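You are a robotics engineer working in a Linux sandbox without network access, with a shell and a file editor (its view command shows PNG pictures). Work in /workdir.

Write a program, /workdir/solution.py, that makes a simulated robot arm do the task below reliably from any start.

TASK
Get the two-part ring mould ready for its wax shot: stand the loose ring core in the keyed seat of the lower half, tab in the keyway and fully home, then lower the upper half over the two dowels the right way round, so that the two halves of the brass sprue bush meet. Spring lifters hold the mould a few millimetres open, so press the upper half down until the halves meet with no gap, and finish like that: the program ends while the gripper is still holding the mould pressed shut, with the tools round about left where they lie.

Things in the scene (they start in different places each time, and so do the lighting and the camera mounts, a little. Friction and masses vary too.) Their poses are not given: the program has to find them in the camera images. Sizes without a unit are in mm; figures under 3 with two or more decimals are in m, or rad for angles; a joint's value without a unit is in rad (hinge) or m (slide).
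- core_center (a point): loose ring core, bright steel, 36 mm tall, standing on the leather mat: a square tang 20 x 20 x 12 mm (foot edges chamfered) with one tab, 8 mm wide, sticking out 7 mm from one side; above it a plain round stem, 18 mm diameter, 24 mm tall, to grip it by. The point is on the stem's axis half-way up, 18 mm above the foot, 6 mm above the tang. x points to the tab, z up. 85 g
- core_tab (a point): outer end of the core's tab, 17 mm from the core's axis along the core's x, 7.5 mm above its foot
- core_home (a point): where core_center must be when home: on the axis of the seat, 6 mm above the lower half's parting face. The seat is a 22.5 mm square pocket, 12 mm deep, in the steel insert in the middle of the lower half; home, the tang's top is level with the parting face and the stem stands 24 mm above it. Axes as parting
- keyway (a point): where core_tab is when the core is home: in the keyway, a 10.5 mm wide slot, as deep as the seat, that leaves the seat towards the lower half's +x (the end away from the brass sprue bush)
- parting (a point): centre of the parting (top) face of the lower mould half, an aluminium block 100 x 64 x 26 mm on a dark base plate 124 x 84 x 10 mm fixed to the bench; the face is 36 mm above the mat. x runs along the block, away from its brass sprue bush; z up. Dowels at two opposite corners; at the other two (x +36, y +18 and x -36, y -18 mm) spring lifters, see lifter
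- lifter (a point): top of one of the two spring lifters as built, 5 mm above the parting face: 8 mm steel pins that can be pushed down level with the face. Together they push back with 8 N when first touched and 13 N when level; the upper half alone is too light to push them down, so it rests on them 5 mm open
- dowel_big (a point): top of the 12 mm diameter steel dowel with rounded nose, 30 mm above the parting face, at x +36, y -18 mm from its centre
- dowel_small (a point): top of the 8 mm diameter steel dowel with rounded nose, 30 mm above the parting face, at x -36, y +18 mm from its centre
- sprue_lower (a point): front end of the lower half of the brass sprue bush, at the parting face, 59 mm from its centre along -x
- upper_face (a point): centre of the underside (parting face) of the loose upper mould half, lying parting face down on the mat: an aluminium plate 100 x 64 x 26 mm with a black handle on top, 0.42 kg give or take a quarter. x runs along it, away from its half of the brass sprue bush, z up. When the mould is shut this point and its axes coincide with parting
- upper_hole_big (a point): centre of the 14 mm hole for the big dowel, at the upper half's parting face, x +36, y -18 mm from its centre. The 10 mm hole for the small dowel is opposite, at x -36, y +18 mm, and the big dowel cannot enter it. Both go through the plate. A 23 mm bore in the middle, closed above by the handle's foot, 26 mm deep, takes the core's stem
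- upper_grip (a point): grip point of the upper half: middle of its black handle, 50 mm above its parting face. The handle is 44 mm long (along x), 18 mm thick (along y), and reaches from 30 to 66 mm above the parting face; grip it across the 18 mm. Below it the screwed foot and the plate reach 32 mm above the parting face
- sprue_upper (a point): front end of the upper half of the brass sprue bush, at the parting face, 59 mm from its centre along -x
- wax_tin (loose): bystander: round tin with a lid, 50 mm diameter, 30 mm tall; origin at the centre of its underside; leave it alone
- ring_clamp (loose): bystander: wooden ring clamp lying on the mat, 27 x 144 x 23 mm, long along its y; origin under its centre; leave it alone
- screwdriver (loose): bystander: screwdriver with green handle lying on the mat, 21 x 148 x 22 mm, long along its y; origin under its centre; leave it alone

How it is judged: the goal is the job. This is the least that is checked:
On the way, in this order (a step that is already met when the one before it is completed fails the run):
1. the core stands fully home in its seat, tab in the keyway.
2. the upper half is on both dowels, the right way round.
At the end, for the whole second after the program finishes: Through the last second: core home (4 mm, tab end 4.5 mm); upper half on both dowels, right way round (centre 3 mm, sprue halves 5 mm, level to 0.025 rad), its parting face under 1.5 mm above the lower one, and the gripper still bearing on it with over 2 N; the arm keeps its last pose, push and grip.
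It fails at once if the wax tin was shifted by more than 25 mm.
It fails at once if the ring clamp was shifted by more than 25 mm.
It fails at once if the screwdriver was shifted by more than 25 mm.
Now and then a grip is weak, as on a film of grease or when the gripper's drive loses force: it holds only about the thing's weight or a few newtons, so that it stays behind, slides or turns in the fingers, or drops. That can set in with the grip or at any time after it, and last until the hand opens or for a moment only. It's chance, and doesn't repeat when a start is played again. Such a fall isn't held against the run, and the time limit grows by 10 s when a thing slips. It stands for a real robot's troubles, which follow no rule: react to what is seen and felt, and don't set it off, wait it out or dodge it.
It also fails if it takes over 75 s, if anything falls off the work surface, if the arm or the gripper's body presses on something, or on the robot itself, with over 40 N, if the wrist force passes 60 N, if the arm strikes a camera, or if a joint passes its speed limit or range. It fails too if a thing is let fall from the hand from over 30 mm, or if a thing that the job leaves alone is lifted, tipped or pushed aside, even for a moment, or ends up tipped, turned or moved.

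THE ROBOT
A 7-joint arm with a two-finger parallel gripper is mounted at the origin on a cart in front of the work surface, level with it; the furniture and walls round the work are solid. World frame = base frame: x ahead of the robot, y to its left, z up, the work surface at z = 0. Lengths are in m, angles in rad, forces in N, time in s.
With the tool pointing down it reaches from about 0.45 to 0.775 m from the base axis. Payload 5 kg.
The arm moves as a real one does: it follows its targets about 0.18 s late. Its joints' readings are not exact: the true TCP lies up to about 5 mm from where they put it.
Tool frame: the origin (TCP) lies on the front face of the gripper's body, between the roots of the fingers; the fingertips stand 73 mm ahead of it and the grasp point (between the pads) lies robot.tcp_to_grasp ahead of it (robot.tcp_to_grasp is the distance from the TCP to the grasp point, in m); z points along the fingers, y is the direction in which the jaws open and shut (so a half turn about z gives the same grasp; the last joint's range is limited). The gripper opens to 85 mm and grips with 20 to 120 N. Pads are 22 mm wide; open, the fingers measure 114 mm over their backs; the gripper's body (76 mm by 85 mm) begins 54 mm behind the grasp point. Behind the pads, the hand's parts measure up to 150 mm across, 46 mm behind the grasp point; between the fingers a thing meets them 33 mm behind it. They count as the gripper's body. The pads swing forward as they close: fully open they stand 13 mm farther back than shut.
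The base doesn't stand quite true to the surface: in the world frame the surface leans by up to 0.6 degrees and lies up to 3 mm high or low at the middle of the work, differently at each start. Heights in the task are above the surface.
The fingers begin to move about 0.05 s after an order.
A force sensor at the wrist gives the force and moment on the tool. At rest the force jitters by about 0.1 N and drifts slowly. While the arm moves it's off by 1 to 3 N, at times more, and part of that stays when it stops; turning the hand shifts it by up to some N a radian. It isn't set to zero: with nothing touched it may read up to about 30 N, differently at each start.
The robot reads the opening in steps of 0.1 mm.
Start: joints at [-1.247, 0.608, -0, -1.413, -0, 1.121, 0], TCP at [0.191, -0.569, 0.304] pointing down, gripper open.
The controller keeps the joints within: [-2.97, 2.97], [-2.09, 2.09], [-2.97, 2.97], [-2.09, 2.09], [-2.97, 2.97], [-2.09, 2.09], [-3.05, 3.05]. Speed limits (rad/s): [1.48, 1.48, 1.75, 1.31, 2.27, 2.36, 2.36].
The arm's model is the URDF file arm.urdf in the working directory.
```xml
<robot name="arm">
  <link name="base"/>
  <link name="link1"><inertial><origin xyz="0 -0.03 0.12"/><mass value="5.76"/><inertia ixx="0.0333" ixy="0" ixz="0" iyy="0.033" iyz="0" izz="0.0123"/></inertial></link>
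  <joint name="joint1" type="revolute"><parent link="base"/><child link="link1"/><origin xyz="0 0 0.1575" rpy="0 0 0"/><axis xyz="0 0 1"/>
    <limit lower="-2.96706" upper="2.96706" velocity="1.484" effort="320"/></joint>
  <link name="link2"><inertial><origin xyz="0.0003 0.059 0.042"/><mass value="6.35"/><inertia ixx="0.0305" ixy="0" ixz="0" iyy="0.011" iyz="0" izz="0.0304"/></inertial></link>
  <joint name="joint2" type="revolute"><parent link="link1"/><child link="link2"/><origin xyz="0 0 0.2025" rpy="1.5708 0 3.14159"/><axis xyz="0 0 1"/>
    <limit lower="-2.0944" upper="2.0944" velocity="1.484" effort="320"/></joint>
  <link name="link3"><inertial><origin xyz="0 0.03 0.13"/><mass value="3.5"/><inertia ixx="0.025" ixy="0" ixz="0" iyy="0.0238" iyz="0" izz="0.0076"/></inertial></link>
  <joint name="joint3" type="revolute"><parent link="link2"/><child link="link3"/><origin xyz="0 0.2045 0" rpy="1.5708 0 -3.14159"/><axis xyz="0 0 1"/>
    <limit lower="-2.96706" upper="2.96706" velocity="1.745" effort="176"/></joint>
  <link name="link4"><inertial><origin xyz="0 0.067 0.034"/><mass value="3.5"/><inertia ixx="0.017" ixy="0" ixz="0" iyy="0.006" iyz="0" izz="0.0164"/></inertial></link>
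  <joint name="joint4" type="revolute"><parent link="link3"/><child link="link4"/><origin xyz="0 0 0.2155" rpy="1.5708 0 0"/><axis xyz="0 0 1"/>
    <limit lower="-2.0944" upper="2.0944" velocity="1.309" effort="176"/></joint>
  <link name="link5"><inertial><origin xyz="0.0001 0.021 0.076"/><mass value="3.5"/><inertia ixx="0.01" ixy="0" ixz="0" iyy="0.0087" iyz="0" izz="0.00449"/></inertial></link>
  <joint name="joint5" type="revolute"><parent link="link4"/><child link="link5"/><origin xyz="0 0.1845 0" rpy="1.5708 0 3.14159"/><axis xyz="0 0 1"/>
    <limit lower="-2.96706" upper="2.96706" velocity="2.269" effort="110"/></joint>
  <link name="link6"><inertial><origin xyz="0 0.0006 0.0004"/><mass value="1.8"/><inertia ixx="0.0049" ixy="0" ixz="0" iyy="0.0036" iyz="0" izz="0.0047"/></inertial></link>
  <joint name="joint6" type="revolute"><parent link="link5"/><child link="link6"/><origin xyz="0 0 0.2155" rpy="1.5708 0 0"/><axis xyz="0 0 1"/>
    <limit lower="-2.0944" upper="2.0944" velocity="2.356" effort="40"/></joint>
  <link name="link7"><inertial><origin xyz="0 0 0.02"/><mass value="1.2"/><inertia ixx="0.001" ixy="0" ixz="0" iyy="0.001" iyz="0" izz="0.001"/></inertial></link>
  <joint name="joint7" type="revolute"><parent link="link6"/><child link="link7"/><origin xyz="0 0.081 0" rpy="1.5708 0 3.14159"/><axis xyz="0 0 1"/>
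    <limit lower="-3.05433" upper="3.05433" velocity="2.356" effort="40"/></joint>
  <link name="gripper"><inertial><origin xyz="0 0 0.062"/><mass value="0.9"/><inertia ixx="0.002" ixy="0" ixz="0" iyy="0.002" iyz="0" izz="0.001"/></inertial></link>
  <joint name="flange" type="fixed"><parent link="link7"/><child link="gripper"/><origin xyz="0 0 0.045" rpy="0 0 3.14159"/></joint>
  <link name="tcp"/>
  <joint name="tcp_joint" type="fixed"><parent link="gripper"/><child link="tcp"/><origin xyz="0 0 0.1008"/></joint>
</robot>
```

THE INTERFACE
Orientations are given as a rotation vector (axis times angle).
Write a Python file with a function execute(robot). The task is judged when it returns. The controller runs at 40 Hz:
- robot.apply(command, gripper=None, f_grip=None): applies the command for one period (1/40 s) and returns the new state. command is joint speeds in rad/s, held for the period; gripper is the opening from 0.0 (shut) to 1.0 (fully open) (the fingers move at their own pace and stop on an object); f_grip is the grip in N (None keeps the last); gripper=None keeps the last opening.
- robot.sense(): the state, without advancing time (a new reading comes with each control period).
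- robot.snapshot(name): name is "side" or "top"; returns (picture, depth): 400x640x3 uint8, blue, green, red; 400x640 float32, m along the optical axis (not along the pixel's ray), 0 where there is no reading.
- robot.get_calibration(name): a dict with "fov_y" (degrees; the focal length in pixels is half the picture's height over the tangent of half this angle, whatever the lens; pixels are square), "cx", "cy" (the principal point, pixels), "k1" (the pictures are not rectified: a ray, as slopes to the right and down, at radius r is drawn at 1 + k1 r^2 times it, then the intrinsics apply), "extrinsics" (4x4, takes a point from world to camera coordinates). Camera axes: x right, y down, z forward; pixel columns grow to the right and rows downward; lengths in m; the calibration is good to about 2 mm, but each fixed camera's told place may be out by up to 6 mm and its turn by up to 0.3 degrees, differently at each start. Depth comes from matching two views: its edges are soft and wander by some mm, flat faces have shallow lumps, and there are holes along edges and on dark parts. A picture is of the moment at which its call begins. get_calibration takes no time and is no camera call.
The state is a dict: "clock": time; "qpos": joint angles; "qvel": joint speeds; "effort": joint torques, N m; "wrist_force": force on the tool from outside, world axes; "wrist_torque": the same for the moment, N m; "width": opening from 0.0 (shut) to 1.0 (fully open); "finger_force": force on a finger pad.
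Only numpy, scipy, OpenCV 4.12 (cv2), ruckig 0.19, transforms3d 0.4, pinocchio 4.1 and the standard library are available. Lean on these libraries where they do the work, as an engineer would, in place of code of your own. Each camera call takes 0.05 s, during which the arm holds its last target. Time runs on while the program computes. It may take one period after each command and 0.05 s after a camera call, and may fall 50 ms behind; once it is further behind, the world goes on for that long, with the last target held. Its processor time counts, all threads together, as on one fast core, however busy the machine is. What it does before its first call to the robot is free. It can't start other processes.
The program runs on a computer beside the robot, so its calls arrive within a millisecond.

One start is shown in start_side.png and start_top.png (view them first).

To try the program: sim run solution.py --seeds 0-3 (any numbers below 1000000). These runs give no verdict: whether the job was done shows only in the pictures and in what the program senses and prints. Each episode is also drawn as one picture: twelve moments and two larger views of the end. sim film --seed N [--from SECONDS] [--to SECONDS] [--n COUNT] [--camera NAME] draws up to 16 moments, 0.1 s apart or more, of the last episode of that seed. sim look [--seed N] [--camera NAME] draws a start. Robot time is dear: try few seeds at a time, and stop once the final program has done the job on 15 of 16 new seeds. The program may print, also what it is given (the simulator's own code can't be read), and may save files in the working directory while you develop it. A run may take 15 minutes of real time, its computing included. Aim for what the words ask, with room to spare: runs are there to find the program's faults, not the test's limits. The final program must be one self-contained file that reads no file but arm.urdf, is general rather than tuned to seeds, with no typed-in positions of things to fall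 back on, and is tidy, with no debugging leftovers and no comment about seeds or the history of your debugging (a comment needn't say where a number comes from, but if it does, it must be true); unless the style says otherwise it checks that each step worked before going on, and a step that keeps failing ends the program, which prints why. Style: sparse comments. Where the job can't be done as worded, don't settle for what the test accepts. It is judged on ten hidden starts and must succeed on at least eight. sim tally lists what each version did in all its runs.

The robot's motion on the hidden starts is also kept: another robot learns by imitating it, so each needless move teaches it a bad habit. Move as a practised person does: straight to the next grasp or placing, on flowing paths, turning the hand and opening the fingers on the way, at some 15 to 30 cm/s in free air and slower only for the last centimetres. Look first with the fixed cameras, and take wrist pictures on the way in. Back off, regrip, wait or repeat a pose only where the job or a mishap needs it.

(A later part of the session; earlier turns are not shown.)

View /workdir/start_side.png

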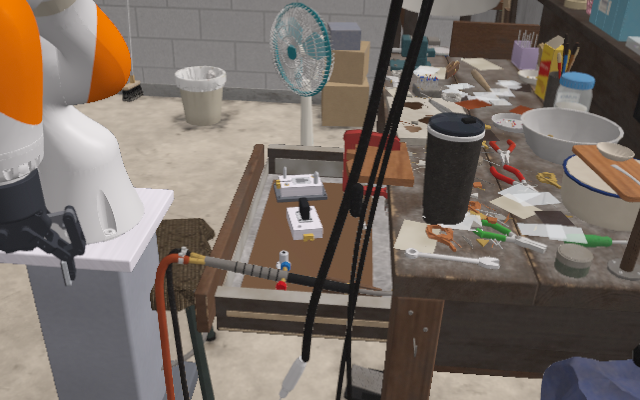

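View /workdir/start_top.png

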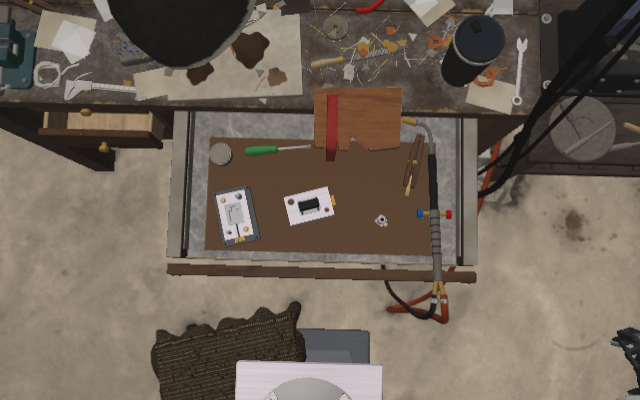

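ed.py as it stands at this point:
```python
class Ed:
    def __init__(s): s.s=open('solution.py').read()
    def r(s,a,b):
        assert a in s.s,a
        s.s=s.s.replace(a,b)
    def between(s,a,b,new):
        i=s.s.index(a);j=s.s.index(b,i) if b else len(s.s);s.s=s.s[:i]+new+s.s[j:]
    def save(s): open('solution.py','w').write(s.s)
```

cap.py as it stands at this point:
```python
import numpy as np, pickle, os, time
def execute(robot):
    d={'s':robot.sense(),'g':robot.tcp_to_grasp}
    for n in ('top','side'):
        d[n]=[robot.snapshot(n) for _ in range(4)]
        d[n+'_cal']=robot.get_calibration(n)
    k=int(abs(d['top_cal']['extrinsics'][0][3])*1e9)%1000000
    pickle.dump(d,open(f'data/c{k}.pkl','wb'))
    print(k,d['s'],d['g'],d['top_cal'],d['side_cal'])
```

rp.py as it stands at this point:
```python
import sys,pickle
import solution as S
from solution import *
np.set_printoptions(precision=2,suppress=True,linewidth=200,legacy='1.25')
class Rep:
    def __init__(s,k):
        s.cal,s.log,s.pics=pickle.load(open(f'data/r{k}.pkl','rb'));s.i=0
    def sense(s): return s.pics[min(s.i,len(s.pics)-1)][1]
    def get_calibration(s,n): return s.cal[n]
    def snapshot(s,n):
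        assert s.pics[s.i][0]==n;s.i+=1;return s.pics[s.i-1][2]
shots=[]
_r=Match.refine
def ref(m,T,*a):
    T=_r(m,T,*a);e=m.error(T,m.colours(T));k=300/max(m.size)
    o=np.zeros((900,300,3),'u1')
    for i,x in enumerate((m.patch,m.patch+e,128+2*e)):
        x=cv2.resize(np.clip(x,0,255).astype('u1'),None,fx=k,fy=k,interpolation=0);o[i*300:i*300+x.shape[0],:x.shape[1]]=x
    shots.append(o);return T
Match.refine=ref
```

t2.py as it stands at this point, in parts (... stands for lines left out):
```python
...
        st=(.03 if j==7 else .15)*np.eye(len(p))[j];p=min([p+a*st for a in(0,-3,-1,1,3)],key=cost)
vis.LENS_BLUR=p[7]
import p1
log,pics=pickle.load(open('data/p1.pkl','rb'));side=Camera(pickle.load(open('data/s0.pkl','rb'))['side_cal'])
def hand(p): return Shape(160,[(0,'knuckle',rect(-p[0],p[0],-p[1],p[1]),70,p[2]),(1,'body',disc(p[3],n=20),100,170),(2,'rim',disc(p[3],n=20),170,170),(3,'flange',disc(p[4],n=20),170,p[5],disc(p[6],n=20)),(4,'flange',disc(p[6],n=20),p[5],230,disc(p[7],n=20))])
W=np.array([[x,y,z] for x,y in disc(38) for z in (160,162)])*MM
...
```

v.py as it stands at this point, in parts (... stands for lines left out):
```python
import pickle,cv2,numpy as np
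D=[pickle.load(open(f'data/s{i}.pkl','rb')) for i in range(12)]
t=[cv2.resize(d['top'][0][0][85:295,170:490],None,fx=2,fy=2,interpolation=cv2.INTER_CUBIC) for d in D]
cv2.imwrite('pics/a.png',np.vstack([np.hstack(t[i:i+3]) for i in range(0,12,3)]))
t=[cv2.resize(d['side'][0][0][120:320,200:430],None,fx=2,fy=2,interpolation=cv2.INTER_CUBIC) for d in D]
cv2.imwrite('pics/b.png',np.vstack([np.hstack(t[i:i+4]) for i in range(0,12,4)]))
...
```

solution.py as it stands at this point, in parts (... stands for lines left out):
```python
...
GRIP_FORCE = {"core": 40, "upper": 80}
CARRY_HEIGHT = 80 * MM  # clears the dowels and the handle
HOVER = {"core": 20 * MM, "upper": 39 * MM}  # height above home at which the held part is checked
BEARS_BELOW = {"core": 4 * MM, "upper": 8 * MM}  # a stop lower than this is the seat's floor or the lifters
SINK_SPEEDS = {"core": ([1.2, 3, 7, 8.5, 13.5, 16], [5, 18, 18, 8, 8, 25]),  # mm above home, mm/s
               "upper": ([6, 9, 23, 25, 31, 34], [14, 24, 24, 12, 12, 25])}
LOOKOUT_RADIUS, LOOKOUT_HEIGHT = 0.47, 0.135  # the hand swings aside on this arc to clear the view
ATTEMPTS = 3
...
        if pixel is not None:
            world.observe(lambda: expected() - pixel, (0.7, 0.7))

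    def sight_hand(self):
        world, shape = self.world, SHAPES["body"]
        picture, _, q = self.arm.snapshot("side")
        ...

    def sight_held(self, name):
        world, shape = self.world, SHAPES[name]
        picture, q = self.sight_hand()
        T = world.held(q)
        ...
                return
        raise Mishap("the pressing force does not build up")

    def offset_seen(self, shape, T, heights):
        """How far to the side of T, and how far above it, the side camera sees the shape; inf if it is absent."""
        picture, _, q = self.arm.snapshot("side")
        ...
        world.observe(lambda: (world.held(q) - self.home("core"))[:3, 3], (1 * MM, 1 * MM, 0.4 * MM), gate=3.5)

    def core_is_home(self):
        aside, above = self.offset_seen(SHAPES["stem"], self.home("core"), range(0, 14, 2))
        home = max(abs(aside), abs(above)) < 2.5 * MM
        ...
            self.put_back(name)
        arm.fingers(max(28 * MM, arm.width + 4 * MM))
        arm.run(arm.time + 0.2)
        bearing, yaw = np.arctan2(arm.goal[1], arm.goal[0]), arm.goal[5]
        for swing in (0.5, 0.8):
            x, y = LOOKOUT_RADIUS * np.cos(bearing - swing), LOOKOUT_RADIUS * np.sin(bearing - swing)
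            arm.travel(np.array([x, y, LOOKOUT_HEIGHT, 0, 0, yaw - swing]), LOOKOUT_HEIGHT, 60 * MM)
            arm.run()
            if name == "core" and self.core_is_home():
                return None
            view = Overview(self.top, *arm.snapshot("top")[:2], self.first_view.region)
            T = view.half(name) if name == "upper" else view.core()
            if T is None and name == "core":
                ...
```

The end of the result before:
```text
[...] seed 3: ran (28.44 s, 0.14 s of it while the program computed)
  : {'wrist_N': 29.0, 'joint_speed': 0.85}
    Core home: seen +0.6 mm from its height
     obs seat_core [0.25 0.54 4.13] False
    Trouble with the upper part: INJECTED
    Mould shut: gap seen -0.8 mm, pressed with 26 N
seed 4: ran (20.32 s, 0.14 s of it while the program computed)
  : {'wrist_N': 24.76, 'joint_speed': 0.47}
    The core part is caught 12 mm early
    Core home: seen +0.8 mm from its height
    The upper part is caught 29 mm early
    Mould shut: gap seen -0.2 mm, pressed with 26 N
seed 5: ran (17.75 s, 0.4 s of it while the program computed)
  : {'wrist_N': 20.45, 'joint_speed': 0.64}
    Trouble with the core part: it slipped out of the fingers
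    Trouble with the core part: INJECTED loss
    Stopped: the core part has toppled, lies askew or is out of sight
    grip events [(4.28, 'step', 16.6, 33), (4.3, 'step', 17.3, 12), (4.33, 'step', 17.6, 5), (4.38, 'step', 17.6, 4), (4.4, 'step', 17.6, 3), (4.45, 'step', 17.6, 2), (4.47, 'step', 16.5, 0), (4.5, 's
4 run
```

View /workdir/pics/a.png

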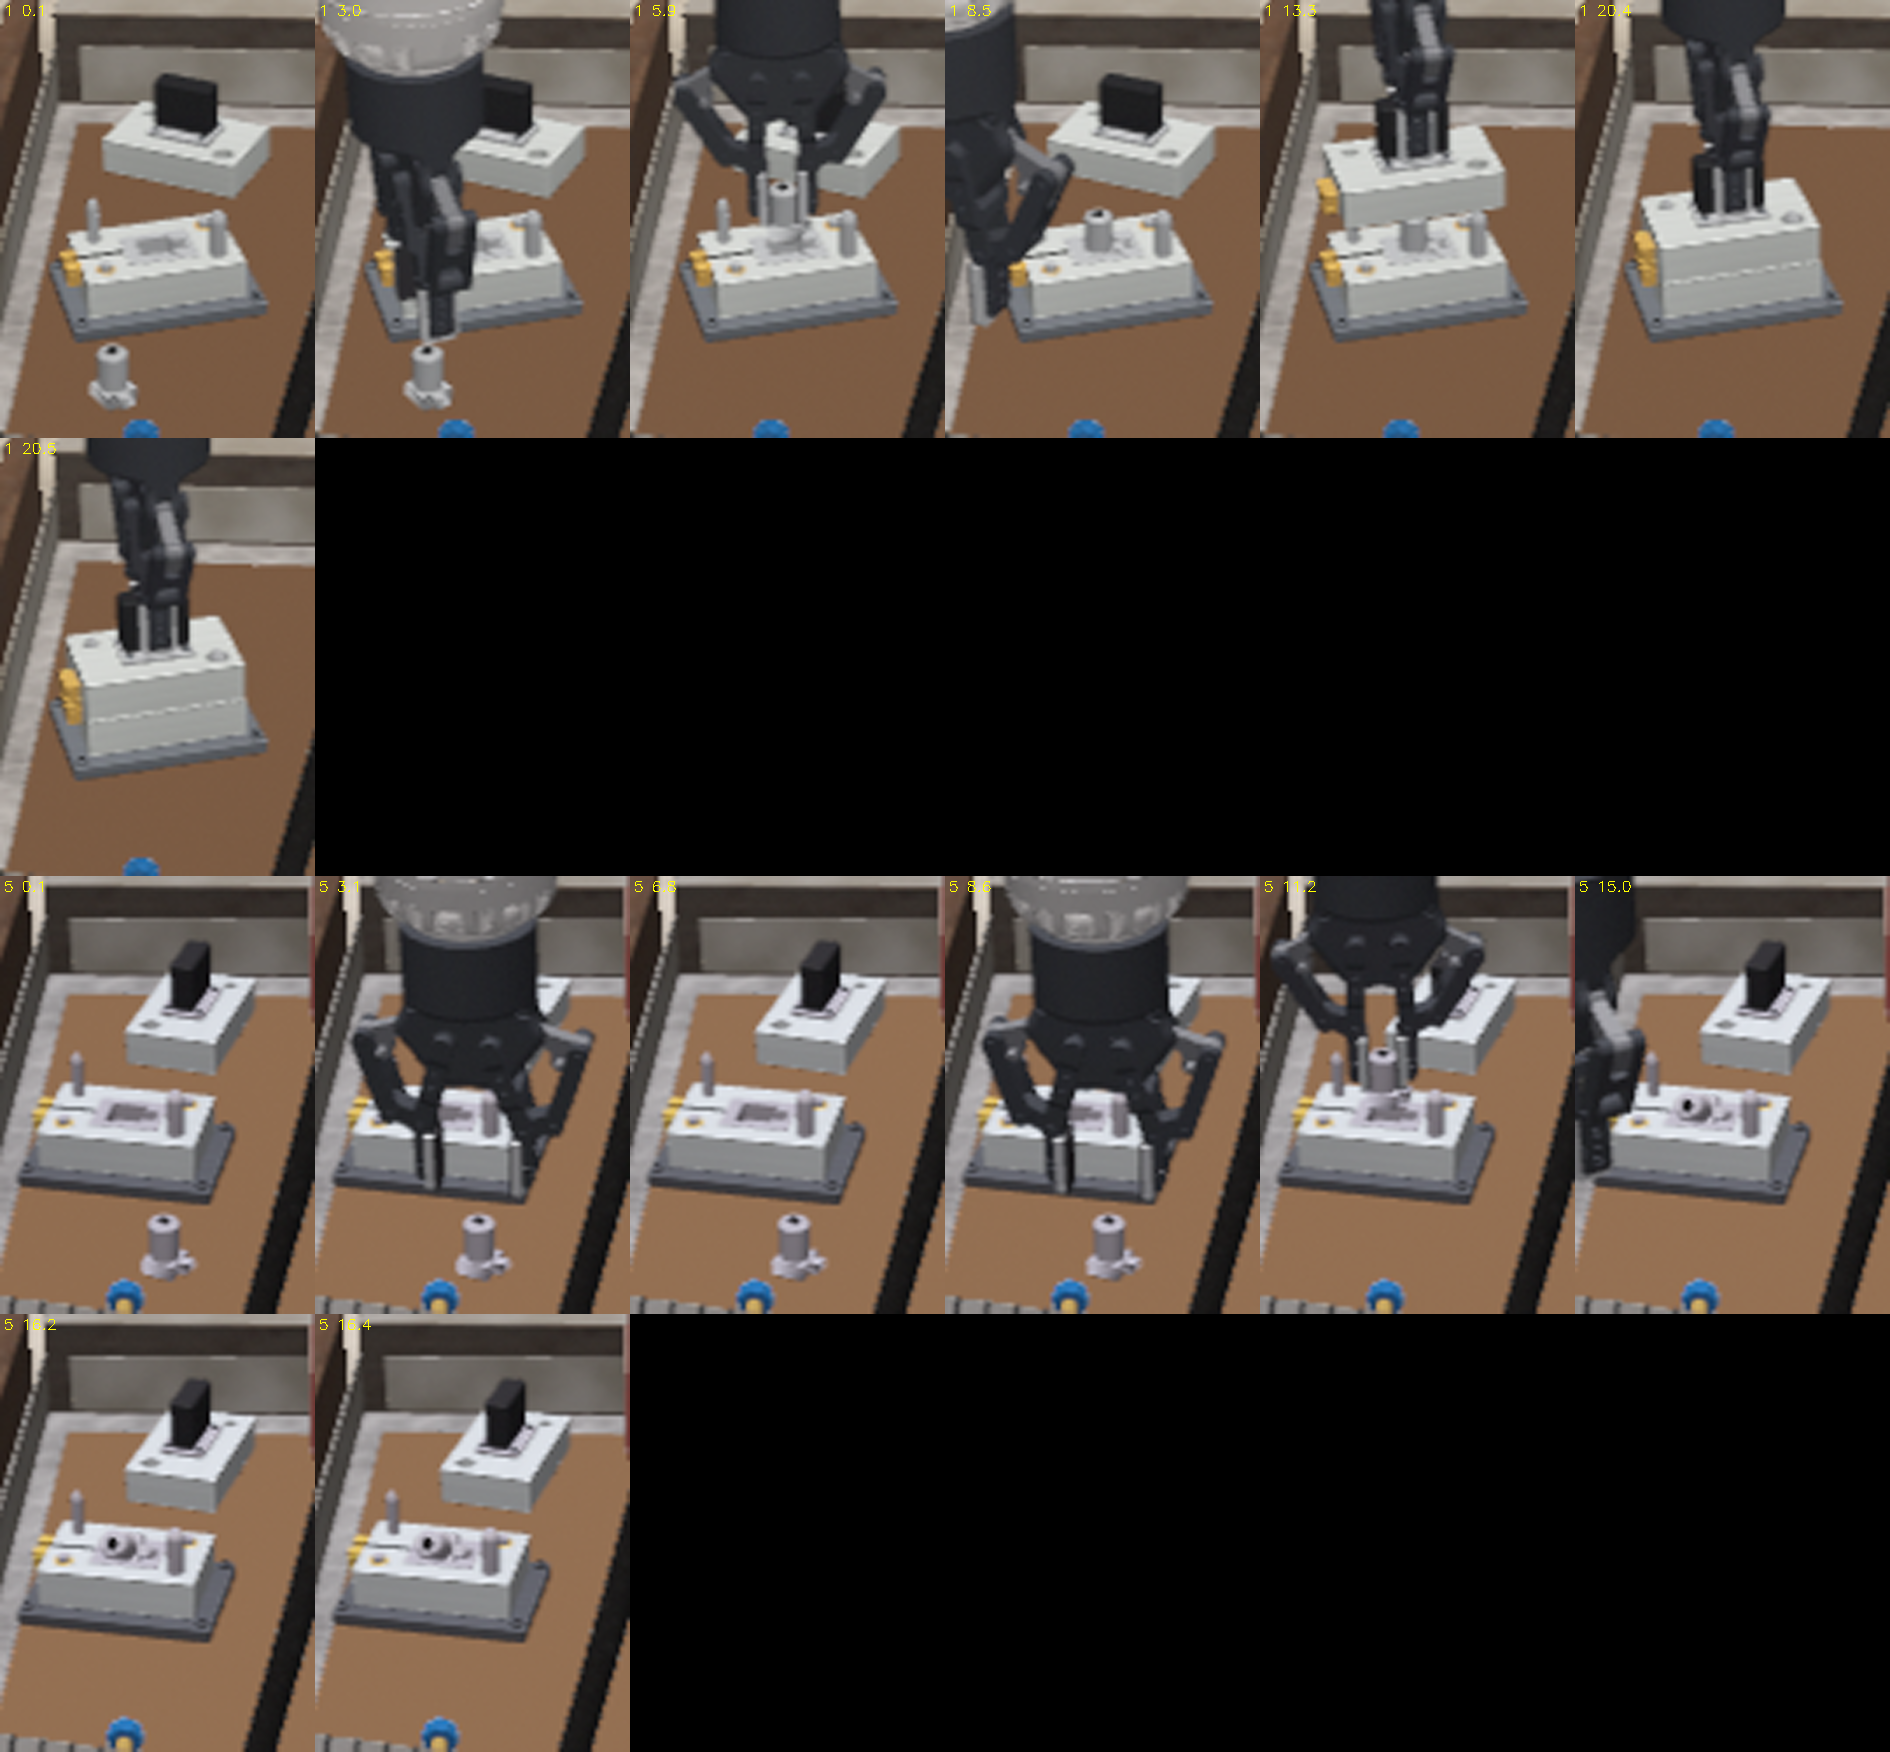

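```bash
cd /workdir; python3 - <<'E'
from ed import *
e=Ed()
e.r('BEARS_BELOW = {"core": 4 * MM','BEARS_BELOW = {"core": 3 * MM')
e.r("[5, 18, 18, 8, 8, 25]","[5, 18, 18, 8, 8, 20]");e.r("[14, 24, 24, 12, 12, 25]","[14, 24, 24, 12, 12, 22]")
e.r('''        bearing, yaw = np.arctan2(arm.goal[1]''','''        if name == "core" and self.core_is_home():
            return None
        bearing, yaw = np.arctan2(arm.goal[1]''')
e.save()
E
sed -i 's/range(4)/range(1)/; s/print(k,d.*/print(k)/' cap.py; sim run cap.py --seeds 20-43 >/dev/null; python3 - <<'E'
from rp import *
import glob,rp
Match.refine=rp._r
_o=Estimate.observe;L=[]
def o(s,m,n,*a,**k): v=m();r=_o(s,m,n,*a,**k);L.append((v,r));return r
Estimate.observe=o
st=pickle.load(open('data/s0.pkl','rb'))['s'];tiles=[]
for f in sorted(glob.glob('data/c*.pkl')):
    d=pickle.load(open(f,'rb'));L.clear()
    class R:
        sense=lambda s:st;get_calibration=lambda s,n:d[n+'_cal'];snapshot=lambda s,n:d[n][0]
    try:j=Job(R())
    except Failure as e: print(f,e);continue
    w=j.world;I=d['top'][0][0];m=Match(j.top,I,SHAPES['core'],w.part('core'));c=m.cost(w.part('core'));u=Match(j.top,I,SHAPES['upper'],w.part('upper'));u.cost(w.part('upper'))
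    print(f[5:-4],all(r for v,r in L),*[v.round(1) for v,r in L[-3:]],f"cost {c:.2f} dot {m.solved['dot'][0].sum()/m.solved['crown'][0].sum():.2f} hdl {u.solved['handle'][0,1]/u.solved['plate'][0,1]:.2f}",w['core'][:2],np.degrees([w[k][2] for k in REST]).round(),np.degrees(j.choose_yaws('core')).round())
    T=w.part('core');c0=j.top.project(T[:3,3]).astype(int)-14;t=cv2.resize(I[c0[1]:c0[1]+28,c0[0]:c0[0]+28],None,fx=8,fy=8,interpolation=cv2.INTER_CUBIC)
    P=np.array([[-10,-10],[10,-10],[10,-4],[17,-4],[17,4],[10,4],[10,10],[-10,10]]);cv2.polylines(t,[((j.top.project(moved(T,np.c_[P,[12]*8]*MM))-c0+.5)*8).astype('i4')],1,(0,255,0));tiles.append(t)
tiles+=[tiles[0]*0]*(24-len(tiles));cv2.imwrite('pics/a.png',np.vstack([np.hstack(tiles[i:i+8]) for i in (0,8,16)]))
for k in (6,7,8,9,4):
    r=Rep(k);j=Job(r)
    for n,s,p,who in r.pics:
        if 'offset_seen' in who:
            nm='core' if 'seat_core' in who else 'upper';T=j.home(nm);m=Match(j.side,p[0],SHAPES['stem' if nm=='core' else nm],T,j.finger_shapes(s['qpos']),j.side_backdrop,7,palette=j.palette);j.arm.state=s
            m.others=j.finger_shapes(s['qpos']);m=Match(j.side,p[0],m.shape,T,m.others,j.side_backdrop,7,palette=j.palette);print(k,nm,m.cost(m.refine(T,slides(j.side.view[0,:3],UP),(.8,.6)))/m.cost(T@pose(UP*.2)))
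        elif 'sight_hand' in who: j.arm.snapshot=lambda n:(p[0],p[1],s['qpos']);j.sight_hand()
E
sed -n '1,36p;690,1100p' solution.py; awk 'length>120{print FILENAME": "FNR}' solution.py
```

View /workdir/pics/a.png

```text
c125250 True [-1.6 -0.2] [-0.2  0.2] [0.2 0.1] cost 0.08 dot 0.12 hdl 0.16 [ 0.47 -0.12] [-69. 112.   1.] [25. 95.]
c175788 True [-0.6  1.2] [0.2 0.1] [0.5 0.3] cost 0.03 dot 0.32 hdl 0.35 [ 0.47 -0.14] [75. -0.  5.] [-18. -87.]
c179619 True [0.6 1.8] [ 0.1 -0. ] [0.5 0.2] cost 0.06 dot 0.22 hdl 0.22 [ 0.49 -0.13] [116. -69.  -7.] [ 37. -86.]
c204603 True [-1.8  1.7] [-0.1 -0.1] [0.6 0.1] cost 0.05 dot 0.19 hdl 0.21 [ 0.46 -0.11] [156. -27.  -9.] [-99.  96.]
c213651 True [-0.2  3.4] [ 0.1 -0. ] [-0.   0.3] cost 0.06 dot 0.25 hdl 0.33 [ 0.47 -0.12] [-4. 77.  6.] [85. 94.]
c214581 True [ 4.6 -1. ] [-0.1 -0.2] [0.1 0.1] cost 0.04 dot 0.27 hdl 0.37 [ 0.48 -0.14] [159. -89. -17.] [-90.  94.]
c230799 True [ 2.1 -0.9] [0.3 0.5] [0.2 0.5] cost 0.04 dot 0.26 hdl 0.28 [ 0.45 -0.11] [ -81. -100.    8.] [-174.  -85.]
c316396 True [-2.  -1.3] [ 0.1 -0.3] [0.2 0. ] cost 0.04 dot 0.35 hdl 0.31 [ 0.48 -0.11] [145. -95.   0.] [ 59. -85.]
c377432 True [-2.9 -0.1] [ 0.  -0.1] [0.3 0.4] cost 0.04 dot 0.36 hdl 0.34 [ 0.47 -0.1 ] [-71. -54.  14.] [-172.  -87.]
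c408786 True [-0.8  0.7] [-0.  -0.3] [0.1 0.4] cost 0.06 dot 0.26 hdl 0.34 [ 0.47 -0.11] [-52.  24.  13.] [29. 94.]
c431988 True [-4.6  4.8] [-0.2  0.3] [0.2 0.3] cost 0.03 dot 0.31 hdl 0.36 [ 0.48 -0.15] [ 45. -37. -18.] [-23. -86.]
c445702 True [1.  3.8] [ 0.1 -0. ] [0.2 0.3] cost 0.04 dot 0.24 hdl 0.31 [ 0.46 -0.14] [49. 86. -4.] [149.  95.]
c456386 True [ 1.  -0.9] [-0.4 -0.2] [0.2 0.5] cost 0.05 dot 0.31 hdl 0.28 [ 0.48 -0.13] [104. 103. -19.] [-145.   93.]
c515841 True [2.3 2.6] [ 0.5 -0.1] [-0.3  0.4] cost 0.06 dot 0.10 hdl 0.16 [ 0.47 -0.13] [-140.  -65.  -16.] [-31.  94.]
c545215 True [ 0.9 -0.3] [0.1 0. ] [0.2 0.6] cost 0.03 dot 0.32 hdl 0.34 [ 0.49 -0.11] [155.  94.  18.] [ 53. -84.]
c549978 True [-4.2  1.6] [-0.3  0.2] [0.  0.1] cost 0.04 dot 0.37 hdl 0.32 [ 0.49 -0.11] [86. 91.  6.] [ -4. -84.]
c648541 True [0.9 0.7] [-0.2  0. ] [0. 0.] cost 0.04 dot 0.24 hdl 0.26 [ 0.47 -0.13] [32. 39. -7.] [-46. -85.]
c656805 True [-1.6  0.2] [-0.2 -0.1] [ 0.1 -0. ] cost 0.05 dot 0.21 hdl 0.30 [ 0.48 -0.12] [-90. -62.  -8.] [12. 94.]
c687291 True [-0.1  0.5] [-0.2 -0.2] [-0.1  0.2] cost 0.03 dot 0.16 hdl 0.20 [ 0.47 -0.14] [-123.   10.   -9.] [-19.  95.]
c703191 True [-2.7  3.8] [-0.4  0.1] [-0.2  0.3] cost 0.03 dot 0.19 hdl 0.28 [ 0.46 -0.11] [-47.  66.  -5.] [53. 95.]
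c717435 True [-2.  -2.7] [0.3 0.2] [-0.4  0.1] cost 0.03 dot 0.35 hdl 0.37 [ 0.45 -0.12] [146. -76.   8.] [ 52. -86.]
c891424 True [-4.1  1.5] [0.1 0.1] [0.  0.2] cost 0.06 dot 0.14 hdl 0.21 [ 0.47 -0.14] [128. -89.   4.] [ 38. -86.]
c919215 True [-0.8  5.5] [0.1 0.1] [-0.4  0.5] cost 0.02 dot 0.41 hdl 0.40 [ 0.47 -0.13] [47. 65.  8.] [-48. -87.]
c984561 True [ 4.3 -0.1] [ 0.  -0.1] [-0.1  0.4] cost 0.04 dot 0.44 hdl 0.38 [ 0.46 -0.12] [ 67. -74.  -1.] [-19. -87.]
6 core 0.6170074
6 upper 0.1975018
7 core 0.6176883
7 upper 0.39063954
8 core 0.62799495
8 upper 0.19959648
9 core 0.7265165
9 upper 0.37533092
4 core 0.607766
4 upper 0.19498645
"""Seats the ring core, lowers the upper mould half over the dowels and presses the mould shut."""
import cv2
import numpy as np
import pinocchio as pin
from ruckig import InputParameter, Ruckig, Trajectory
from scipy.ndimage import distance_transform_edt

cv2.setNumThreads(1)
MM = 1e-3
DT = 1 / 40
UP = np.array([0.0, 0.0, 1.0])
LENS_BLUR = 0.52  # pixels
REST = {"core": 0.0, "upper": 0.0, "lower": 36 * MM}  # height of each part's frame above the mat
ON_LIFTERS = 41 * MM
TIP_HEIGHT = {"core": 16 * MM, "upper": 32.7 * MM}  # fingertips in the frame of the part they hold
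GRIP_FORCE = {"core": 40, "upper": 80}
CARRY_HEIGHT = 80 * MM  # clears the dowels and the handle
HOVER = {"core": 20 * MM, "upper": 39 * MM}  # height above home at which the held part is checked
BEARS_BELOW = {"core": 3 * MM, "upper": 8 * MM}  # a stop lower than this is the seat's floor or the lifters
SINK_SPEEDS = {"core": ([1.2, 3, 7, 8.5, 13.5, 16], [5, 18, 18, 8, 8, 20]),  # mm above home, mm/s
               "upper": ([6, 9, 23, 25, 31, 34], [14, 24, 24, 12, 12, 22])}
LOOKOUT_RADIUS, LOOKOUT_HEIGHT = 0.47, 0.135  # the hand swings aside on this arc to clear the view
ATTEMPTS = 3
PRESS_FORCE = 28
SENSOR_HEIGHT = 206 * MM  # of the force sensor above the held upper half's parting face
CAP_CENTRE = np.array([32.8, -29.0, 10.7]) * MM  # of the orange wrist cap as seen from above, see wrist_at


class Mishap(Exception):
    """A step went wrong and can be tried again."""


class Failure(Exception):
    """The job cannot go on."""


        self.first_view = overview = Overview(self.top, picture, depth)
        found = {"lower": overview.half("lower"), "upper": overview.half("upper"), "core": overview.core()}
        for name, T in found.items():
            if T is None:
                raise Failure(f"cannot find the {name} part")
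        self.world = world = Estimate({"top": self.top, "side": self.side}, sum(found.values())[:3, 3] / 3)
        for name, T in found.items():
            self.register(name, np.linalg.inv(self.top.view) @ self.top.told @ T)
        normal = self.top.told[:3, :3] @ np.r_[-overview.plane[:2], 1]
        world.observe(lambda: normal @ (world.view("top") @ world.surface())[:3, :2], (0.005, 0.003))
        self.palette, self.picked_at = {}, None
        self.survey_side()

    def register(self, name, T):
        world = self.world
        world.assign(name, lambda: np.r_[T[:2, 3], yaw_of(T)], world.PART)
        noise = (0.15, 0.15, 0.03) if name == "core" else (0.08, 0.08, 0.003)
        world.sighted("top", SHAPES[name], lambda: world.part(name), T, noise)

    def survey_side(self):
        world, picture = self.world, self.side_backdrop
        shift = rough_shift(self.side, picture, [(SHAPES[n], world.part(n)) for n in REST])
        for name in ("upper", "lower", "core"):
            shape, T = SHAPES[name], shift @ world.part(name)
            others = [(SHAPES[n], shift @ world.part(n)) for n in REST if n != name]
            if name == "core":
                shape, others = SHAPES["stem"], []
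            match = Match(self.side, picture, shape, T, others, margin=4)
            match.guess_backdrop(T)
            T = match.refine(T, slides(*self.side.view[:2, :3]), (0.8, 0.6))
            world.sighted("side", shape, lambda: world.part(name), T, (0.3, 0.3) if name == "core" else (0.15, 0.15))
            shift = np.eye(4)
            self.palette.update({m: match.solved[m] for m in shape.materials if m in ("stem", "crown", "dot", "plate")})

    def sight_wrist(self):
        world = self.world
        picture, _, q = self.arm.snapshot("top")

        def expected():
            return world.pixel("top", moved(wrist_at(q + world["joints"]), CAP_CENTRE))

        pixel = cap_pixel(picture, expected())
        if pixel is not None:
            world.observe(lambda: expected() - pixel, (0.7, 0.7))

    def sight_hand(self):
        world, shape = self.world, SHAPES["body"]
        picture, _, q = self.arm.snapshot("side")
        window = np.c_[disc(38), [165] * 12] * MM
        match = Match(self.side, picture, shape, world.hand(q), backdrop=self.side_backdrop, window=window)
        T = match.refine(world.hand(q), slides(*self.side.view[:2, :3]), (3, 1.5, 0.6))
        world.sighted("side", shape, lambda: world.hand(q), T, (0.22, 0.15))
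        return picture, q

    def finger_shapes(self, q):
        H = self.world.hand(q)
        return [(SHAPES["finger"], H @ pose(turn=UP * a) @ pose((0, self.arm.width / 2, 0))) for a in (0, np.pi)]

    def sight_held(self, name):
        world, shape = self.world, SHAPES[name]
        picture, q = self.sight_hand()
        T = world.held(q)
        window = np.r_[shape.points, shape.points - UP * 16 * MM]
        match = Match(self.side, picture, shape, T, self.finger_shapes(q), self.side_backdrop, 4, window, self.palette)
        free = slides(*self.side.view[:2, :3])
        if name == "core":
            T = min((pose(UP * z * MM) @ T for z in range(-16, 7, 2)), key=match.cost)
            noise, slip = (0.2, 0.2), (1 * MM, 0, 8 * MM, 0, 0)
        else:
            T = min((pose(UP * z * MM) @ T for z in range(-24, 1, 4)), key=match.cost)
            free += turns(shape, T[:3, 1])
            noise, slip = (0.15, 0.15, 0.008), (4 * MM, 0, 12 * MM, 0, 0.1)
        T = match.refine(T, free, (1.2, 0.6))
        if not world.sighted("side", shape, lambda: world.held(q), T, noise, axis=1, gate=3.3):
            print(f"The {name} part has slid in the fingers")
            world.loosen("grip", slip)
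            if not world.sighted("side", shape, lambda: world.held(q), T, noise, axis=1):
                raise Mishap("it is not where the fingers should hold it")

    def command_for(self, H, near_yaw):
        """The coordinates that bring the real hand to H."""
        q = joints_for(H, self.arm.q, rounds=15)
        return to_coords(hand_at(q - self.world["joints"]), near_yaw)

    def home(self, name):
        return self.world.part("lower") @ pose(UP * (-12 * MM if name == "core" else 0))

    def home_command(self, name, near_yaw):
        return self.command_for(self.home(name) @ np.linalg.inv(self.world.grip()), near_yaw)

    def yaw_choices(self, name, skew=0.0):
        """Hand yaws (at the grasp, at the mould) within the last joint's range."""
        part, lower = self.world.part(name), self.world.part("lower")
        # The core arrives with the jaws across the side camera's view, so that it shows between them.
        x, y, _ = lower[:3, 3] - self.side.eye
        arrive = np.arctan2(y, x) + skew if name == "core" else yaw_of(lower)
        turn = wrap(yaw_of(lower) - yaw_of(part))
        bearings = [np.arctan2(T[1, 3], T[0, 3]) for T in (part, lower)]
        choices = [np.array([a - turn, a]) for a in arrive + np.pi * np.arange(-2, 3)]
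        choices += [c + (2 * np.pi * np.sign(turn), 0) for c in choices]
        return [c for c in choices if np.abs(c - bearings).max() < 3.0]

    def choose_yaws(self, name, skew=0.0):
        def turning(start, choice):
            return abs(choice[0] - start) + 2 * abs(choice[1] - choice[0])

        def total(choice):
            later = [turning(choice[1], c) for c in self.yaw_choices("upper") if name == "core"]
            return 0.7 * turning(self.arm.goal[5], choice) + min(later, default=0)

        choices = self.yaw_choices(name, skew)
        if not choices:
            raise Failure(f"the wrist cannot turn the {name} part into place")
        return min(choices, key=total)

    def grasp_pose(self, name, yaw):
        part = self.world.part(name)
        return part @ pose(UP * TIP_HEIGHT[name], UP * (yaw - yaw_of(part)))

    def pick(self, name, yaw):
        arm, world = self.arm, self.world

        def grasp():
            return self.command_for(self.grasp_pose(name, yaw), yaw)

        last = (35 if name == "core" else 15) * MM
        short = vertical(2.5 * MM if name == "upper" else 0)
        from_above = arm.goal[2] > 0.2
        arm.travel(grasp() + short + vertical(last), CARRY_HEIGHT + world.rest[name], 20 * MM, 0.07 if from_above else 0.012)
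        near = arm.end - 0.2
        arm.add(vertical(-last), near, speed=0.06)
        arm.run(arm.time + 0.4)
        arm.fingers(42 * MM)
        if name == "core":
            arm.run(near - 0.05)
            self.sight_wrist()
            arm.run(near + 0.05)
            self.sight_hand()
            arm.add(grasp() - arm.goal)
            arm.run(arm.end - 0.05)
        else:
            # Fingertips down on the handle's foot, so that they can bear on it when pressing.
            arm.run(arm.end - 0.2)
            arm.tare()
            arm.fingers(26 * MM)
            if not arm.touch_down(6 * MM, 7 * MM):
                raise Mishap("the handle's foot is not there")
            touch = arm.q
            world.observe(lambda: (np.linalg.inv(world.part(name)) @ world.hand(touch))[2:3, 3] - TIP_HEIGHT[name],
                          [0.4 * MM])
            arm.add(vertical(1.0 * MM))
            arm.run(arm.time + 0.1)
        arm.fingers(0, GRIP_FORCE[name])
        arm.run(arm.time + (0.3 if name == "core" else 0.25))
        if not 13 * MM < arm.width < 20 * MM:
            arm.fingers(arm.width)
            raise Mishap(f"the fingers closed to {arm.width / MM:.0f} mm")
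        q, self.picked_at = arm.q, arm.goal

        def in_hand():
            T = np.linalg.inv(world.hand(q)) @ world.part(name)
            turn = yaw_of(T) if name == "core" else np.pi * (T[0, 0] < 0)
            return np.array([T[0, 3], 0, T[2, 3] - 0.3 * MM, turn, 0])

        world.assign("grip", in_hand, (0.3 * MM, 0.2 * MM, 0.3 * MM, 0.01 if name == "core" else 0.003, 0.006))

    def carry(self, name, yaw):
        arm = self.arm
        goal = self.home_command(name, yaw) + vertical(HOVER[name])
        far = np.linalg.norm((goal - arm.goal)[:2]) > 12 * MM
        arm.travel(goal, far * (CARRY_HEIGHT + TIP_HEIGHT[name]), (30 if name == "core" else 50) * MM)
        arm.run(arm.end - 0.1, holding=True)
        self.sight_wrist()

    def insert(self, name):
        arm, world = self.arm, self.world
        arm.run(holding=True)
        self.sight_held(name)
        floor = self.line_up(name)
        for patience in (0.0, 2.5, 5.0):
            if self.lower_in(name, floor, patience):
                return
            q, height = arm.q, arm.coords[2] - floor
            print(f"The {name} part is caught {height / MM:.0f} mm early")
            world.loosen("grip", (2 * MM, 1 * MM, 1 * MM, 0, 0.01))
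            if name == "core" and abs(height - 12.3 * MM) < 1.5 * MM:
                world.observe(lambda: (world.held(q) - world.part("lower"))[2:3, 3], [0.4 * MM])
            self.sight_held(name)
            offset = arm.coords - self.home_command(name, arm.coords[5])
            if offset[2] < BEARS_BELOW[name]:
                return
            floor = arm.coords[2] - offset[2]
            if patience or np.linalg.norm(offset[:2]) > 2.5 * MM:
                arm.add(vertical(max(HOVER[name] - offset[2], 0)), speed=0.04)
                arm.run(holding=True)
                floor = self.line_up(name)
        raise Mishap("it does not go in")

    def line_up(self, name):
        """Brings the held part over its place and returns the hand's height for when it is home."""
        arm = self.arm
        home = self.home_command(name, arm.goal[5])
        correction = home + vertical(HOVER[name]) - arm.goal
        if np.linalg.norm(correction[3:5]) > 0.2:
            raise Mishap("it has turned in the fingers")
        if np.linalg.norm(correction * (1, 1, 1, 0.05, 0.05, 0.05)) < 5 * MM:
            arm.add(correction * (1, 1, 0, 1, 1, 1))
        else:
            arm.add(correction, speed=0.05)
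            arm.run(holding=True)
        arm.tare()
        return home[2]

    def lower_in(self, name, floor, patience):
        """Lowers the held part, giving way to side forces and wiggling it if caught. True once it bears."""
        arm = self.arm
        sink, searched, heights = 0.0, 0.0, []
        while searched <= patience:
            arm.check_grip()
            force, height = arm.wrench[:3], arm.coords[2] - floor
            if height < BEARS_BELOW[name] and force[2] > 4.5 or height < -3 * MM:
                return True
            heights.append(height)
            caught = len(heights) > 16 and abs(heights[-16] - height) < 0.25 * MM
            velocity = np.zeros(6)
            velocity[:2] = give(force[:2], 1.0, 1.2 * MM, 10 * MM)
            if caught:
                twist = 0.07 if name == "core" else 0.012
                velocity += (wiggle(searched + DT, twist) - wiggle(searched, twist)) / DT
                searched += DT
            if force[2] > 3:
                sink = np.clip((8 - force[2]) * 0.25 * MM, -8 * MM, 2 * MM)
            else:
                sink = min(sink + (0.02 if caught else 0.15) * DT, np.interp(height / MM, *SINK_SPEEDS[name]) * MM)
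            velocity[2] = -sink
            arm.step(velocity)
        return False

    def press(self):
        """Pushes the lifters down and lets the plate settle flat on the lower half."""
        arm = self.arm
        first_touch, steady = arm.coords[2], 0.0
        for _ in range(int(10 / DT)):
            arm.check_grip()
            force, moment = np.split(arm.wrench, 2)
            moment = (moment + np.cross(UP * SENSOR_HEIGHT, force))[:2]
            on_lifters = force[2] < 16 and first_touch - arm.coords[2] < 2.5 * MM
            velocity = np.zeros(6)
            velocity[:2] = give(force[:2], 2.0, 0.5 * MM, 5 * MM)
            velocity[2] = -10 * MM if on_lifters else (force[2] - PRESS_FORCE) * 0.2 * MM
            velocity[3:5] = give(moment, 0.15, 0.08, 0.04)
            arm.step(velocity)
            steady = steady + DT if abs(force[2] - PRESS_FORCE) < 5 else 0
            if steady > (0.15 if np.linalg.norm(moment) < 0.25 else 1.5):
                arm.step()
                return
        raise Mishap("the pressing force does not build up")

    def offset_seen(self, shape, T, heights):
        """How far to the side of T, and how far above it, the side camera sees the shape; inf if it is absent."""
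        picture, _, q = self.arm.snapshot("side")
        match = Match(self.side, picture, shape, T, self.finger_shapes(q), self.side_backdrop, 7, palette=self.palette)
        seen = min((T @ pose(UP * z * MM) for z in heights), key=match.cost)
        seen = match.refine(seen, slides(self.side.view[0, :3], UP), (0.8, 0.6))
        if match.cost(seen) > 0.9 * match.cost(T @ pose(UP * 0.2)):
            return np.inf, np.inf
        return (seen - T)[:3, 3] @ self.side.view[0, :3], (seen - T)[2, 3]

    def seat_core(self, grasp_yaw, yaw):
        arm, world = self.arm, self.world
        self.pick("core", grasp_yaw)
        self.carry("core", yaw)
        self.insert("core")
        q = arm.q
        arm.fingers(28 * MM)
        arm.run(arm.time + 0.15)
        if not self.core_is_home():
            raise Mishap("it is not home")
        world.observe(lambda: (world.held(q) - self.home("core"))[:3, 3], (1 * MM, 1 * MM, 0.4 * MM), gate=3.5)

    def core_is_home(self):
        aside, above = self.offset_seen(SHAPES["stem"], self.home("core"), range(0, 14, 2))
        home = max(abs(aside), abs(above)) < 2.5 * MM
        if home:
            print(f"Core home: seen {above / MM:+.1f} mm from its height")
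        return home

    def shut_mould(self, grasp_yaw, yaw):
        self.pick("upper", grasp_yaw)
        if self.world.rest["upper"] != ON_LIFTERS:
            self.carry("upper", yaw)
            self.insert("upper")
        self.press()
        aside, gap = self.offset_seen(SHAPES["upper"], self.home("upper"), (0, 3, 6))
        if gap > 1.5 * MM or abs(aside) > 3 * MM:
            raise Mishap(f"the mould is {gap / MM:.1f} mm open")
        print(f"Mould shut: gap seen {gap / MM:+.1f} mm, pressed with {self.arm.wrench[2]:.0f} N")

    def put_back(self, name):
        arm = self.arm
        slid = 0.03
        arm.add(vertical(max(self.home_command(name, arm.goal[5])[2] + HOVER[name] - arm.goal[2], 0)), speed=0.04)
        arm.run()
        arm.travel(self.picked_at + vertical(slid), CARRY_HEIGHT + TIP_HEIGHT[name] + slid / 2, 50 * MM)
        arm.run()
        arm.tare()
        arm.touch_down(12 * MM, slid + 2 * MM)

    def recover(self, name):
        """Lets go, clears the top camera's view and finds the part again. Returns the yaws for a new try, if needed."""
        arm, world = self.arm, self.world
        if arm.holding:
            self.put_back(name)
        arm.fingers(max(28 * MM, arm.width + 4 * MM))
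        arm.run(arm.time + 0.2)
        if name == "core" and self.core_is_home():
            return None
        bearing, yaw = np.arctan2(arm.goal[1], arm.goal[0]), arm.goal[5]
        for swing in (0.5, 0.8):
            x, y = LOOKOUT_RADIUS * np.cos(bearing - swing), LOOKOUT_RADIUS * np.sin(bearing - swing)
            arm.travel(np.array([x, y, LOOKOUT_HEIGHT, 0, 0, yaw - swing]), LOOKOUT_HEIGHT, 60 * MM)
            arm.run()
            if name == "core" and self.core_is_home():
                return None
            view = Overview(self.top, *arm.snapshot("top")[:2], self.first_view.region)
            T = view.half(name) if name == "upper" else view.core()
            if T is None and name == "core":
                T = view.core(self.first_view.picture)
            if T is not None:
                break
        else:
            raise Failure(f"the {name} part has toppled, lies askew or is out of sight")
        world.rest[name] = min((0.0, REST["lower"], ON_LIFTERS), key=lambda z: abs(z - T[2, 3]))
        self.register(name, T)
        for skew in (0, 0.45, -0.45):
            yaws = self.choose_yaws(name, skew)
            if view.room_for_hand(self.grasp_pose(name, yaws[0])):
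                return yaws
        raise Failure(f"there is no room for the hand where the {name} part now stands")

    def run(self):
        for name, step in (("core", self.seat_core), ("upper", self.shut_mould)):
            yaws, mishaps = self.choose_yaws(name), 0
            while yaws is not None:
                try:
                    step(*yaws)
                    break
                except Mishap as mishap:
                    print(f"Trouble with the {name} part: {mishap}")
                    self.arm.halt()
                    mishaps += 1
                    if mishaps == ATTEMPTS:
                        raise Failure(f"the {name} part failed {ATTEMPTS} times") from mishap
                    yaws = self.recover(name)


def give(load, dead, gain, limit):
    size = np.linalg.norm(load)
    return load / max(size, dead) * min(max(size - dead, 0) * gain, limit)


def wiggle(t, twist):
    """A widening spiral with a growing twist to and fro."""
    radius = 1.8 * MM * (np.sqrt(t + 0.1) - np.sqrt(0.1))
    angle = 11 * np.sqrt(t + 0.1)
    return np.array([radius * np.cos(angle), radius * np.sin(angle), 0, 0, 0, twist * np.sqrt(t + 0.3) * np.sin(5 * t)])


def execute(robot):
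    try:
        Job(robot).run()
    except Failure as failure:
        print(f"Stopped: {failure}")
solution.py: 818
```

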